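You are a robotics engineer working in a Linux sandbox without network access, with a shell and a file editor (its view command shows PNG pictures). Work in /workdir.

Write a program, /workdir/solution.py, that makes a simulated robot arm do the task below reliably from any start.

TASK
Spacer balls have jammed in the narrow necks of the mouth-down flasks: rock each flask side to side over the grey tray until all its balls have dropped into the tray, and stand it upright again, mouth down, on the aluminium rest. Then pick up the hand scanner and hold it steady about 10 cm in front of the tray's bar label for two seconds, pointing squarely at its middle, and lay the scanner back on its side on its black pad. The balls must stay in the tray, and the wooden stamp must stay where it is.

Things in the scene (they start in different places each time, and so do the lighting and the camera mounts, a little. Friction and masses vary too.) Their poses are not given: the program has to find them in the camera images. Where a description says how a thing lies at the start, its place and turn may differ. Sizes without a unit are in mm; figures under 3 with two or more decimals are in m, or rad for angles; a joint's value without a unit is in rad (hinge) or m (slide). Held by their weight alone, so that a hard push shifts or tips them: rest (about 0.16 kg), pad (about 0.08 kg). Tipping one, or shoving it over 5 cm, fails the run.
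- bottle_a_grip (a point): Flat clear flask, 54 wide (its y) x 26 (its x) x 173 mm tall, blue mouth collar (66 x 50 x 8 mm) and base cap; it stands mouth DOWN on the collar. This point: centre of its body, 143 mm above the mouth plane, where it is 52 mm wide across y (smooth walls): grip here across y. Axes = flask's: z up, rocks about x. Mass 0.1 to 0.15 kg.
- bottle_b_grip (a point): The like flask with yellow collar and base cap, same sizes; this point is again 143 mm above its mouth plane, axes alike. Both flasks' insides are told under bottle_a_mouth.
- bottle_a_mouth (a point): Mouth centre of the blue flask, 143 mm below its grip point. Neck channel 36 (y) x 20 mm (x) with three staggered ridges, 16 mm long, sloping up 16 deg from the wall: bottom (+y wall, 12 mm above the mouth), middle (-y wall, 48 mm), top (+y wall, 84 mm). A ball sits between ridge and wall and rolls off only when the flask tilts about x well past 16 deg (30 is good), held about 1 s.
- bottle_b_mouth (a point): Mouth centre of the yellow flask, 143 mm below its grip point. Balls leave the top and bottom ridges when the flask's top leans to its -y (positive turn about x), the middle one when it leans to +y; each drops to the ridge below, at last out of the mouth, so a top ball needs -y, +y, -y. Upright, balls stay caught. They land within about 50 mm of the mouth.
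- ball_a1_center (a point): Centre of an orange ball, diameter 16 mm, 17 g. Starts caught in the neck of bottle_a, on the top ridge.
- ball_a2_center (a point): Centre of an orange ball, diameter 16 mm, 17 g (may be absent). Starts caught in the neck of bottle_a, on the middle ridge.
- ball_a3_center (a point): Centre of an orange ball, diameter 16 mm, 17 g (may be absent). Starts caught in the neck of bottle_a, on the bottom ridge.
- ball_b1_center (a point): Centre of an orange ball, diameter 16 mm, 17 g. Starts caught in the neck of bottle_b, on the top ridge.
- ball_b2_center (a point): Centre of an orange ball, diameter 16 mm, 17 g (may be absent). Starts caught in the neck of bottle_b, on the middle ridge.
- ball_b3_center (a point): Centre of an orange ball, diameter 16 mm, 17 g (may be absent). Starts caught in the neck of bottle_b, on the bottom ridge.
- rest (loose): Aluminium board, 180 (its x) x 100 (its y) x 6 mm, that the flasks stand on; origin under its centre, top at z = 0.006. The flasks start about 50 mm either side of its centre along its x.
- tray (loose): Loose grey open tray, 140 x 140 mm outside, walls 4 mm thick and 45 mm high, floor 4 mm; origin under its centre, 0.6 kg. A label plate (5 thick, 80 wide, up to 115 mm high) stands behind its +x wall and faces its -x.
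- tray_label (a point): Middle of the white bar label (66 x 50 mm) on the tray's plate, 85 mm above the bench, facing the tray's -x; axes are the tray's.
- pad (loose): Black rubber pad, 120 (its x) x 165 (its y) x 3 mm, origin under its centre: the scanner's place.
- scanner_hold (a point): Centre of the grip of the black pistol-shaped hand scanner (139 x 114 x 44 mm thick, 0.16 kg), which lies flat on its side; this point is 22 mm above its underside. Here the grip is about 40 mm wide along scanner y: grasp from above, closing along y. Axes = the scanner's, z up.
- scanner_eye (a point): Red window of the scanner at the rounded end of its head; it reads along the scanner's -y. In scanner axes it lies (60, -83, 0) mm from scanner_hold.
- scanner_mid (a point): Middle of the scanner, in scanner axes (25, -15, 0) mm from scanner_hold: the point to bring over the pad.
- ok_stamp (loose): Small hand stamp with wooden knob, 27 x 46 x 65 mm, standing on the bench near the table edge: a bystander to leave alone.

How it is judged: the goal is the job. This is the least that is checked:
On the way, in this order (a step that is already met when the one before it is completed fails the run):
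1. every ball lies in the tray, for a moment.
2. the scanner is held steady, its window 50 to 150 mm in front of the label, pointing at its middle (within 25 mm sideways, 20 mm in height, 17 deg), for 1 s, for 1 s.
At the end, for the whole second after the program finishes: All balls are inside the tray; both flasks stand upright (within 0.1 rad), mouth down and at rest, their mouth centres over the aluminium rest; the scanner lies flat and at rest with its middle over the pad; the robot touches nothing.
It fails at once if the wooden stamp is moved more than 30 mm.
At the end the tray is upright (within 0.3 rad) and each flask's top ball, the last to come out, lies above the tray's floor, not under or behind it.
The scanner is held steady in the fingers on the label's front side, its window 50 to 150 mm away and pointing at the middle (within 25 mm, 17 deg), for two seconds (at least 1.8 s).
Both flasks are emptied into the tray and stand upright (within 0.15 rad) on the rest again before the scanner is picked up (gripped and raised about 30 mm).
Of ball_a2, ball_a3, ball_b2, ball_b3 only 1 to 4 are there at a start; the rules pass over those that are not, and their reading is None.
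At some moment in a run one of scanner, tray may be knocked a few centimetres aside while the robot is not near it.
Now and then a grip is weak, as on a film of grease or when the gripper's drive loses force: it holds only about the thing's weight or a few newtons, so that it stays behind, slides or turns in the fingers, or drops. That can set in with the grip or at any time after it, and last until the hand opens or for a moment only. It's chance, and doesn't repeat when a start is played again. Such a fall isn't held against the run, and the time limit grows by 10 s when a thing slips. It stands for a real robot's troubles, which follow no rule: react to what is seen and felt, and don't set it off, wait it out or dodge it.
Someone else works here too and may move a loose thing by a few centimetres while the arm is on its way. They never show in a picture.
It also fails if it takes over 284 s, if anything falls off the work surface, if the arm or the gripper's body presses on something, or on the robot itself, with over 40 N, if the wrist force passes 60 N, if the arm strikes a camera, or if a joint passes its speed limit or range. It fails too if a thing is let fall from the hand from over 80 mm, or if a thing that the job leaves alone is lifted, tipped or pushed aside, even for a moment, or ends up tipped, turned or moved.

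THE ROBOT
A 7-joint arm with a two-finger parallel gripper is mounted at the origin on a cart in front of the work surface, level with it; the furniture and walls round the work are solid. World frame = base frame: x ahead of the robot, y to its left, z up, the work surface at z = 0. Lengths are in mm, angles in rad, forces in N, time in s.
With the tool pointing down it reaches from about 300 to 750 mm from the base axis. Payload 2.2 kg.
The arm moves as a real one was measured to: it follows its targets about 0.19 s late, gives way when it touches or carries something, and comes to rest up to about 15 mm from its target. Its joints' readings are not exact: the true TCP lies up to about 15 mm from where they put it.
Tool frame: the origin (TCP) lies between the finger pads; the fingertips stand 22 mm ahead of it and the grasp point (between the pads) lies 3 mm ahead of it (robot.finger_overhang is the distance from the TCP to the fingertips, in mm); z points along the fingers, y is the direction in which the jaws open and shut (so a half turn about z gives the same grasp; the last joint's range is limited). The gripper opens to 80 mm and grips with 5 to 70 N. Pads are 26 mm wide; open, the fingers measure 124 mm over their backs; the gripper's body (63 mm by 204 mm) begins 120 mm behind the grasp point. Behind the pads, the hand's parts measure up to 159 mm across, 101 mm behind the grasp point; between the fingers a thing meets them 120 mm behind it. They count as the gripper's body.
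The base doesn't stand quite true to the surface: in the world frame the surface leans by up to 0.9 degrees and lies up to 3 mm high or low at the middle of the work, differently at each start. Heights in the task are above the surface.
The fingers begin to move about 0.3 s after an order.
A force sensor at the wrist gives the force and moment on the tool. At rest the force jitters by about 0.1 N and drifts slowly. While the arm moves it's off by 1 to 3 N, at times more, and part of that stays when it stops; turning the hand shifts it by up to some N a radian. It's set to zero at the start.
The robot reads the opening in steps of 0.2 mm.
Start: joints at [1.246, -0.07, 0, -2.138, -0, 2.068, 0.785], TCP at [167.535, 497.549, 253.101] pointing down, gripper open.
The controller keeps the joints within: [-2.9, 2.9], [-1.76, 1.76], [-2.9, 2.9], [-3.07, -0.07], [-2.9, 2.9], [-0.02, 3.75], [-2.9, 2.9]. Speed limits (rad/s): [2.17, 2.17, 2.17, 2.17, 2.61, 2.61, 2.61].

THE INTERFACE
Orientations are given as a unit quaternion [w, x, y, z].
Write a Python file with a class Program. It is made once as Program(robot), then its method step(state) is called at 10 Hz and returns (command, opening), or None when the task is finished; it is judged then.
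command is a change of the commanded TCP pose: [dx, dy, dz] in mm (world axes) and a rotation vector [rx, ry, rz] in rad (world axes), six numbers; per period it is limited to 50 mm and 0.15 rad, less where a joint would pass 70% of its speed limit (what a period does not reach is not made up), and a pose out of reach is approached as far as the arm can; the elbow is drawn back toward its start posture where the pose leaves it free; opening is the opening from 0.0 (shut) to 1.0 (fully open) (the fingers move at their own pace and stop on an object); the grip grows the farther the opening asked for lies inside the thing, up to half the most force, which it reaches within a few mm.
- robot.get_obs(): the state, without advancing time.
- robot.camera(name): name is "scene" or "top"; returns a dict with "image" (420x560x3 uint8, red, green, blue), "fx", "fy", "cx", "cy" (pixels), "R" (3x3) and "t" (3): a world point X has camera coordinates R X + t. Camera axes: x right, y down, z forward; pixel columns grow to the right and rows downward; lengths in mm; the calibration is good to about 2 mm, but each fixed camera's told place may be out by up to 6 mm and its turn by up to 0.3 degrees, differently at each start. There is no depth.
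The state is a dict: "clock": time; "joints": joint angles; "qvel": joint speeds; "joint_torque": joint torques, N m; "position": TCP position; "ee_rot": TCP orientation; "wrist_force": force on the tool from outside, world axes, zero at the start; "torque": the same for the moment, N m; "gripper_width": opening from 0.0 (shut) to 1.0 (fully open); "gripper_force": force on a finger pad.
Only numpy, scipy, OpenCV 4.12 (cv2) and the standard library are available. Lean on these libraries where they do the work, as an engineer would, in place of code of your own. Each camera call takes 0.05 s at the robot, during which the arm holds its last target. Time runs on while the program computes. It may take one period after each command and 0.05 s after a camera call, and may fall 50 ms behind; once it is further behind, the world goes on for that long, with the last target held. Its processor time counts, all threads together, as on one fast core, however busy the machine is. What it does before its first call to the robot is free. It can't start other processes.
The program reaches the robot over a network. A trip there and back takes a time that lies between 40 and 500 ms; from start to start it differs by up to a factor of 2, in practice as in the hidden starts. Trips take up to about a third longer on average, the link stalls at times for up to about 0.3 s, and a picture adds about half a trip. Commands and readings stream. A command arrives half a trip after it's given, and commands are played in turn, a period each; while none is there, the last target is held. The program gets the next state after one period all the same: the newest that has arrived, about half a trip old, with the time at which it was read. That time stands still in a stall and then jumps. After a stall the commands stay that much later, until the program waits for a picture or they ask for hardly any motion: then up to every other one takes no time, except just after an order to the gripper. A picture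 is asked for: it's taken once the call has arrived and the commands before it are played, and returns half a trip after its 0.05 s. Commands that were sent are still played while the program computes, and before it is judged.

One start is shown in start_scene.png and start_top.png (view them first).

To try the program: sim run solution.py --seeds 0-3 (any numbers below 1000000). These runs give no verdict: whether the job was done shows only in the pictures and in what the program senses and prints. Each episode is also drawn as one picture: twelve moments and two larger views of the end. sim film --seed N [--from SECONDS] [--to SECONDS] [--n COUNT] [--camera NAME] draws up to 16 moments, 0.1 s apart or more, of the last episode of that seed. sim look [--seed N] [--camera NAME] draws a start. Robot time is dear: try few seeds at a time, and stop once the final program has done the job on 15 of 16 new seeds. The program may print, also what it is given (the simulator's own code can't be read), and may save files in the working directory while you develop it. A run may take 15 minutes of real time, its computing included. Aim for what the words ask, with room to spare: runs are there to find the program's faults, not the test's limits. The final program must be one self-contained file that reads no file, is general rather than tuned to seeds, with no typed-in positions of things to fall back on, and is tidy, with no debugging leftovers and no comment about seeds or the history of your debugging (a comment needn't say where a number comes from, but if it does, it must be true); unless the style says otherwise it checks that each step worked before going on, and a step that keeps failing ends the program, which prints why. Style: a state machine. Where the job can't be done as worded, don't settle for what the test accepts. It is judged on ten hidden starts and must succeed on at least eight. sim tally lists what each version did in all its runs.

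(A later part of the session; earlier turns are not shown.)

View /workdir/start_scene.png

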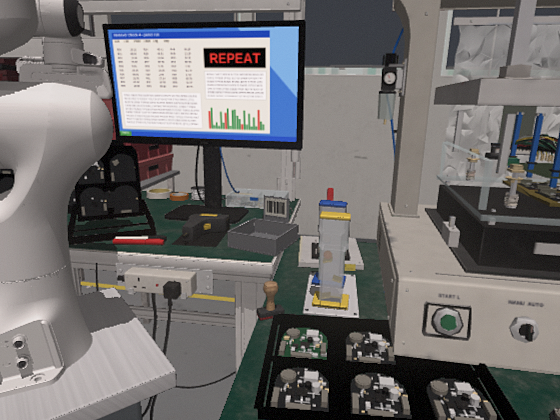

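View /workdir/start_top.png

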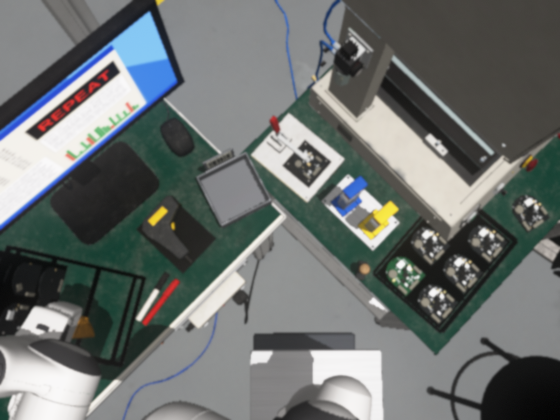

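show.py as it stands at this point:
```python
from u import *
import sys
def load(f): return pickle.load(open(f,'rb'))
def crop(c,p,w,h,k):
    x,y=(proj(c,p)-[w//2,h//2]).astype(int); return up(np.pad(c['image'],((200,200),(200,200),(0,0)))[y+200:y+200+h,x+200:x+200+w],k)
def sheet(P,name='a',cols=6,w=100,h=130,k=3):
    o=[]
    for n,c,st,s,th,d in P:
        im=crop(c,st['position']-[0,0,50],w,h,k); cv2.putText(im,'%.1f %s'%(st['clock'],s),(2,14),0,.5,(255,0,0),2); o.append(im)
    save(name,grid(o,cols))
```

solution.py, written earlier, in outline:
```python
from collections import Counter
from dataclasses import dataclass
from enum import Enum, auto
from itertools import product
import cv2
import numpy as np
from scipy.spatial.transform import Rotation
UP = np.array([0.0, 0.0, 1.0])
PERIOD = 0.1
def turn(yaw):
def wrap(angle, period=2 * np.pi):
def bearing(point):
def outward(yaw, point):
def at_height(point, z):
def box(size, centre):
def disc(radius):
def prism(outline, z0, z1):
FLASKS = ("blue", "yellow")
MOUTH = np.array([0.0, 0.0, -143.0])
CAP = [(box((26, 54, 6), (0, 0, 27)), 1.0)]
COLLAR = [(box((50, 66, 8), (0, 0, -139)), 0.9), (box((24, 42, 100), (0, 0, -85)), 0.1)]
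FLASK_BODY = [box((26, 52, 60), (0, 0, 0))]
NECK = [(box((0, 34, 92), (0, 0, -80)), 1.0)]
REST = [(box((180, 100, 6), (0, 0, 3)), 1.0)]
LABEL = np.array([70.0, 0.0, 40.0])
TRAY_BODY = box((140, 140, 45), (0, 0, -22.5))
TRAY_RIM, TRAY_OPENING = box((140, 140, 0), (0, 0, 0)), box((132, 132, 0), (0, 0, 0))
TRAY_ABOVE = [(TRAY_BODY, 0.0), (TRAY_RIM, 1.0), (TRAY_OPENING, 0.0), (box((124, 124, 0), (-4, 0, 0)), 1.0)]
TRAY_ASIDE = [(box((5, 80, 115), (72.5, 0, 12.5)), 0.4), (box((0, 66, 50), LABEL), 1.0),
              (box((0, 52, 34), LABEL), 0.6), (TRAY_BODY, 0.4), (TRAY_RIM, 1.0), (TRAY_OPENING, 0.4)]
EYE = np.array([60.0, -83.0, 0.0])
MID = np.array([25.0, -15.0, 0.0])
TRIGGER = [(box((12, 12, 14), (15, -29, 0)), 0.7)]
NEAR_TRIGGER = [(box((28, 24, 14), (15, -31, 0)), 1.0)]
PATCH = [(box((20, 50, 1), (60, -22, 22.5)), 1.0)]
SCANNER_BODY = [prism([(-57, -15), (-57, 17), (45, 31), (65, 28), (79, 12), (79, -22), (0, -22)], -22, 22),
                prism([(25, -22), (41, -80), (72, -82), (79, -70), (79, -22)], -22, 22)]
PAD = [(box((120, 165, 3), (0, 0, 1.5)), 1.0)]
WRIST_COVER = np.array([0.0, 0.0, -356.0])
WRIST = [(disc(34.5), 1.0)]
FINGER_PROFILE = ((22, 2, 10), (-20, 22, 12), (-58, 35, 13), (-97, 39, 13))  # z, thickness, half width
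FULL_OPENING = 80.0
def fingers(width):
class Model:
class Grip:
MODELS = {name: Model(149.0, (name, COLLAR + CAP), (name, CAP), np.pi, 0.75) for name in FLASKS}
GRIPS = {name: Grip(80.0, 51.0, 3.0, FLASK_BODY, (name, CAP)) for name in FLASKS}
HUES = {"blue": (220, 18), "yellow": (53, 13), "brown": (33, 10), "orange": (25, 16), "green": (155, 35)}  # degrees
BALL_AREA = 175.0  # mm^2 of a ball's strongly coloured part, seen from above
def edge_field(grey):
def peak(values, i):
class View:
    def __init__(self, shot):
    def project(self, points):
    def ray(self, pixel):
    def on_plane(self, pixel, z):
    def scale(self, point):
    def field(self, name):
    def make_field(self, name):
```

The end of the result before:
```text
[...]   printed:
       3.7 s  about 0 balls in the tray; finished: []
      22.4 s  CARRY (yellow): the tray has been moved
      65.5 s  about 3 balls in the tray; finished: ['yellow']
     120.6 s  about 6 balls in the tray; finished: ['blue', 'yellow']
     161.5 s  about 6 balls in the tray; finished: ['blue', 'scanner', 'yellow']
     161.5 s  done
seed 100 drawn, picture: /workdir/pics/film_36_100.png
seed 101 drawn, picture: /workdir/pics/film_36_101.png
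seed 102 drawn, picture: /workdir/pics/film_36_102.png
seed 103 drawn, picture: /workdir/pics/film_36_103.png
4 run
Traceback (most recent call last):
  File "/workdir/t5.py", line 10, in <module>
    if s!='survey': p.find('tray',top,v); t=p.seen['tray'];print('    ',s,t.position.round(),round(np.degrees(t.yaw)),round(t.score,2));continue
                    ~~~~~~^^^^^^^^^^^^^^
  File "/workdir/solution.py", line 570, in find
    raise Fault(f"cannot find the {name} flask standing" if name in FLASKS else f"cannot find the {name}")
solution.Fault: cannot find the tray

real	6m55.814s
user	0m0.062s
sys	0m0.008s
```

```bash
cd /workdir; python3 - <<'E'
from show import *
from solution import *
for f in sorted(glob.glob('d/run*'))[1:]:
    L,P=load(f);o=[]
    for a,b in zip(P,P[1:]):
        if a[0]=='top' and a[3] in('carry','aim','lay_scanner'):
            t=a[5]['seen']['tray'];r=refine(MODELS['tray'],View(a[1]),View(b[1]),*t,26); o.append('%s y%d %.2f'%(a[3][:3],a[2]['position'][1],r.score))
    print(' | '.join(o))
o=[cv2.imread('pics/film_36_%d.png'%s)[675:] for s in range(100,104)]
cv2.imwrite('pics/a.png',np.vstack([np.hstack([up(i[130:330,130:470],2),up(i[130:330,770:1070],2)]) for i in o]))
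E
```

View /workdir/pics/a.png

```text
car y-76 0.50 | car y-150 0.48 | aim y374 0.47 | aim y116 0.28
car y-136 0.45 | car y-191 0.46 | aim y345 0.42 | aim y115 0.26
car y-137 0.47 | car y-140 0.48 | car y-208 0.47 | aim y340 0.44 | aim y121 0.27
car y-73 0.49 | car y-131 0.48 | aim y337 0.46 | aim y97 0.27
car y-121 0.48 | car y-196 0.47 | aim y438 0.47 | aim y112 0.28 | aim y434 0.47 | aim y110 0.28 | aim y433 0.47 | aim y110 0.28 | aim y434 0.47 | aim y110 0.28
car y-70 0.48 | car y-146 0.47 | aim y290 0.45 | aim y71 0.27
car y-109 0.46 | car y-110 0.45 | car y-111 0.45 | car y-170 0.45 | aim y353 0.44 | aim y124 0.28
car y-67 0.42 | car y-130 0.49 | car y-126 0.49 | aim y348 0.46 | aim y154 0.20
aim y344 0.44 | aim y89 0.27
aim y336 0.46 | aim y311 0.42 | aim y106 0.26
aim y331 0.48 | aim y93 0.32
aim y315 0.44 | aim y115 0.28 | aim y312 0.46 | aim y117 0.31
car y-98 0.47 | car y-100 0.48 | car y-169 0.47 | aim y409 0.47 | aim y52 0.21 | lay y298 0.46
car y-106 0.45 | car y-167 0.44 | aim y351 0.43 | aim y95 0.31 | lay y314 0.42
car y-70 0.51 | car y-144 0.50 | aim y346 0.49 | aim y144 0.33 | lay y341 0.49
car y-94 0.48 | car y-171 0.48 | aim y370 0.48 | aim y113 0.32 | lay y316 0.47
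aim y342 0.45 | aim y88 0.28 | lay y300 0.44 | lay y317 0.41
aim y336 0.46 | lay y299 0.45 | aim y307 0.42 | aim y105 0.26 | lay y306 0.43
aim y319 0.44 | aim y115 0.28 | lay y300 0.44 | aim y311 0.46 | aim y115 0.31 | lay y301 0.44
aim y331 0.48 | aim y94 0.32 | lay y303 0.39 | lay y332 0.42 | aim y332 0.42 | aim y135 0.29 | lay y327 0.43
```

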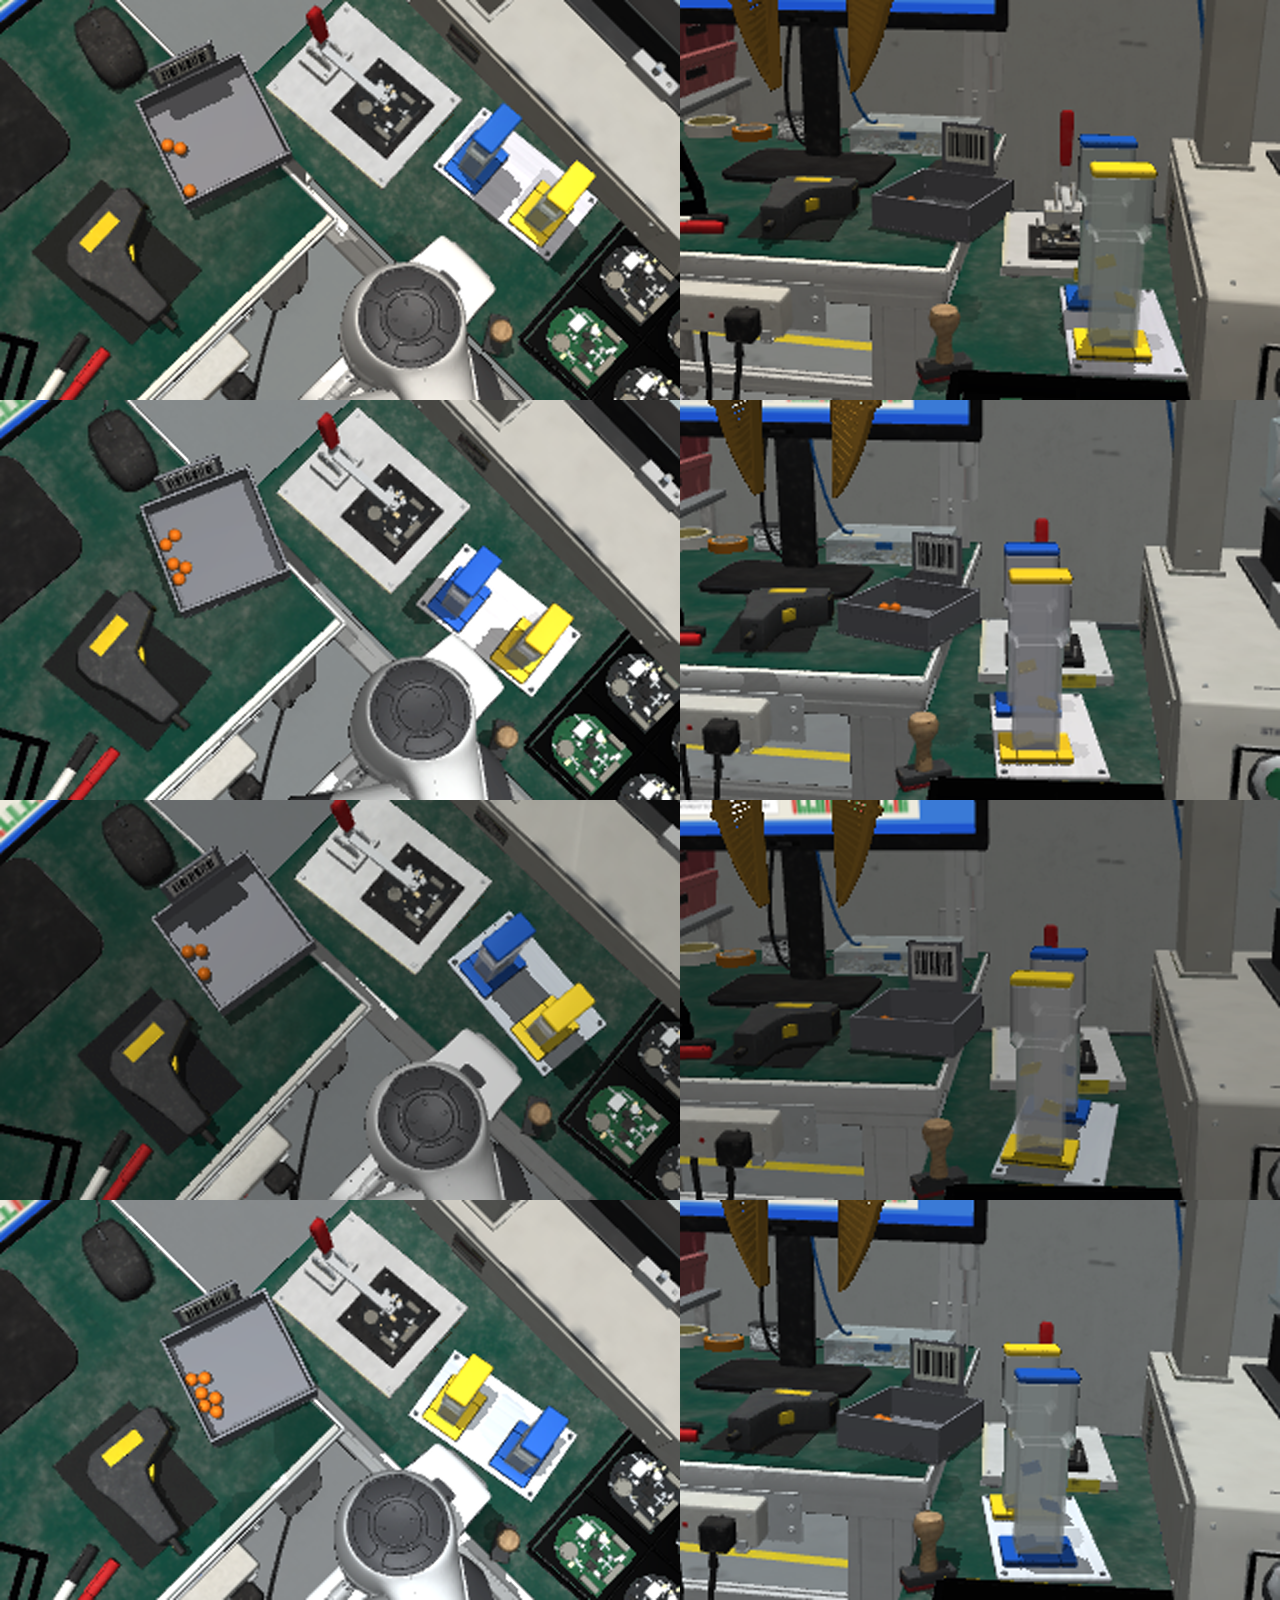

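```bash
cd /workdir; for s in 104-107 108-111; do sim run solution.py --seeds $s | grep -v -E 'printed|about 0'; done
```

```text
seed 104: ran (197.14 s, 1.77 s of it while the program computed)
  peaks (forces smoothed over 0.04 s; joint_speed as a share of its limit): {'wrist_N': 16.25, 'joint_speed': 0.41}; upsets: ['scanner knocked at 22.2 s']
      58.4 s  about 3 balls in the tray; finished: ['blue']
      68.1 s  weak grip (4 N): gripping again
      72.9 s  CARRY (yellow): the grip has gone weak
      86.9 s  about 3 balls in the tray; finished: ['blue']
     142.3 s  about 7 balls in the tray; finished: ['blue', 'yellow']
     151.5 s  GRASP (scanner): the hand met something
     157.4 s  about 7 balls in the tray; finished: ['blue', 'yellow']
     166.2 s  GRASP (scanner): the hand met something
     172.2 s  about 7 balls in the tray; finished: ['blue', 'yellow']
     181.1 s  GRASP (scanner): the hand met something
     186.9 s  about 7 balls in the tray; finished: ['blue', 'yellow']
     195.6 s  GRASP (scanner): the hand met something
     195.6 s  giving up: GRASP keeps failing: the hand met something
seed 105: ran (162.17 s, 1.42 s of it while the program computed)
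  peaks (forces smoothed over 0.04 s; joint_speed as a share of its limit): {'wrist_N': 8.88, 'joint_speed': 0.46}; upsets: ['tray was moved 29 mm at 19.7 s', 'scanner knocked at 22.3 s']
      22.2 s  CARRY (yellow): the tray has been moved
      65.6 s  about 3 balls in the tray; finished: ['yellow']
     120.0 s  about 5 balls in the tray; finished: ['blue', 'yellow']
     160.7 s  about 5 balls in the tray; finished: ['blue', 'scanner', 'yellow']
     160.7 s  done
seed 106: ran (158.77 s, 1.38 s of it while the program computed)
  peaks (forces smoothed over 0.04 s; joint_speed as a share of its limit): {'wrist_N': 4.37, 'joint_speed': 0.41}; upsets: ['scanner knocked at 34.5 s']
      60.6 s  about 2 balls in the tray; finished: ['yellow']
     115.0 s  about 5 balls in the tray; finished: ['blue', 'yellow']
     157.3 s  about 5 balls in the tray; finished: ['blue', 'scanner', 'yellow']
     157.3 s  done
seed 107: ran (184.58 s, 1.53 s of it while the program computed)
  peaks (forces smoothed over 0.04 s; joint_speed as a share of its limit): {'wrist_N': 4.15, 'joint_speed': 0.45}; upsets: ['scanner knocked at 39.4 s']
      58.1 s  about 1 balls in the tray; finished: ['blue']
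     114.1 s  about 3 balls in the tray; finished: ['blue', 'yellow']
     126.6 s  weak grip (7 N): gripping again
     129.8 s  LIFT (scanner): the grip has gone weak
     141.1 s  about 3 balls in the tray; finished: ['blue', 'yellow']
     183.1 s  about 3 balls in the tray; finished: ['blue', 'scanner', 'yellow']
     183.1 s  done
seed 104 drawn, picture: /workdir/pics/film_40_104.png
seed 105 drawn, picture: /workdir/pics/film_40_105.png
seed 106 drawn, picture: /workdir/pics/film_40_106.png
seed 107 drawn, picture: /workdir/pics/film_40_107.png
4 run
seed 108: ran (163.78 s, 1.45 s of it while the program computed)
  peaks (forces smoothed over 0.04 s; joint_speed as a share of its limit): {'wrist_N': 6.67, 'joint_speed': 0.45}; upsets: ['tray was moved 27 mm at 18.5 s', 'scanner knocked at 41.3 s']
      21.4 s  CARRY (blue): the tray has been moved
      62.8 s  about 3 balls in the tray; finished: ['blue']
      72.4 s  weak grip (15 N): gripping again
     120.1 s  about 5 balls in the tray; finished: ['blue', 'yellow']
     162.2 s  about 5 balls in the tray; finished: ['blue', 'scanner', 'yellow']
     162.2 s  done
seed 109: ran (163.04 s, 1.37 s of it while the program computed)
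  peaks (forces smoothed over 0.04 s; joint_speed as a share of its limit): {'wrist_N': 6.27, 'joint_speed': 0.46}
      17.8 s  weak grip (3 N): gripping again
      64.4 s  about 2 balls in the tray; finished: ['yellow']
     120.5 s  about 5 balls in the tray; finished: ['blue', 'yellow']
     161.4 s  about 5 balls in the tray; finished: ['blue', 'scanner', 'yellow']
     161.4 s  done
seed 110: ran (159.54 s, 1.43 s of it while the program computed)
  peaks (forces smoothed over 0.04 s; joint_speed as a share of its limit): {'wrist_N': 7.0, 'joint_speed': 0.46}; upsets: ['tray knocked at 43.6 s']
      14.1 s  weak grip (6 N): gripping again
      60.5 s  about 2 balls in the tray; finished: ['yellow']
     117.0 s  about 5 balls in the tray; finished: ['blue', 'yellow']
     158.0 s  about 5 balls in the tray; finished: ['blue', 'scanner', 'yellow']
     158.0 s  done
seed 111: ran (178.27 s, 1.49 s of it while the program computed)
  peaks (forces smoothed over 0.04 s; joint_speed as a share of its limit): {'wrist_N': 4.31, 'joint_speed': 0.46}; upsets: ['scanner knocked at 9.8 s']
      16.0 s  LIFT (yellow): the grip has gone weak
      78.6 s  about 3 balls in the tray; finished: ['yellow']
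     134.4 s  about 5 balls in the tray; finished: ['blue', 'yellow']
     176.8 s  about 5 balls in the tray; finished: ['blue', 'scanner', 'yellow']
     176.8 s  done
seed 108 drawn, picture: /workdir/pics/film_44_108.png
seed 109 drawn, picture: /workdir/pics/film_44_109.png
seed 110 drawn, picture: /workdir/pics/film_44_110.png
seed 111 drawn, picture: /workdir/pics/film_44_111.png
4 run
```

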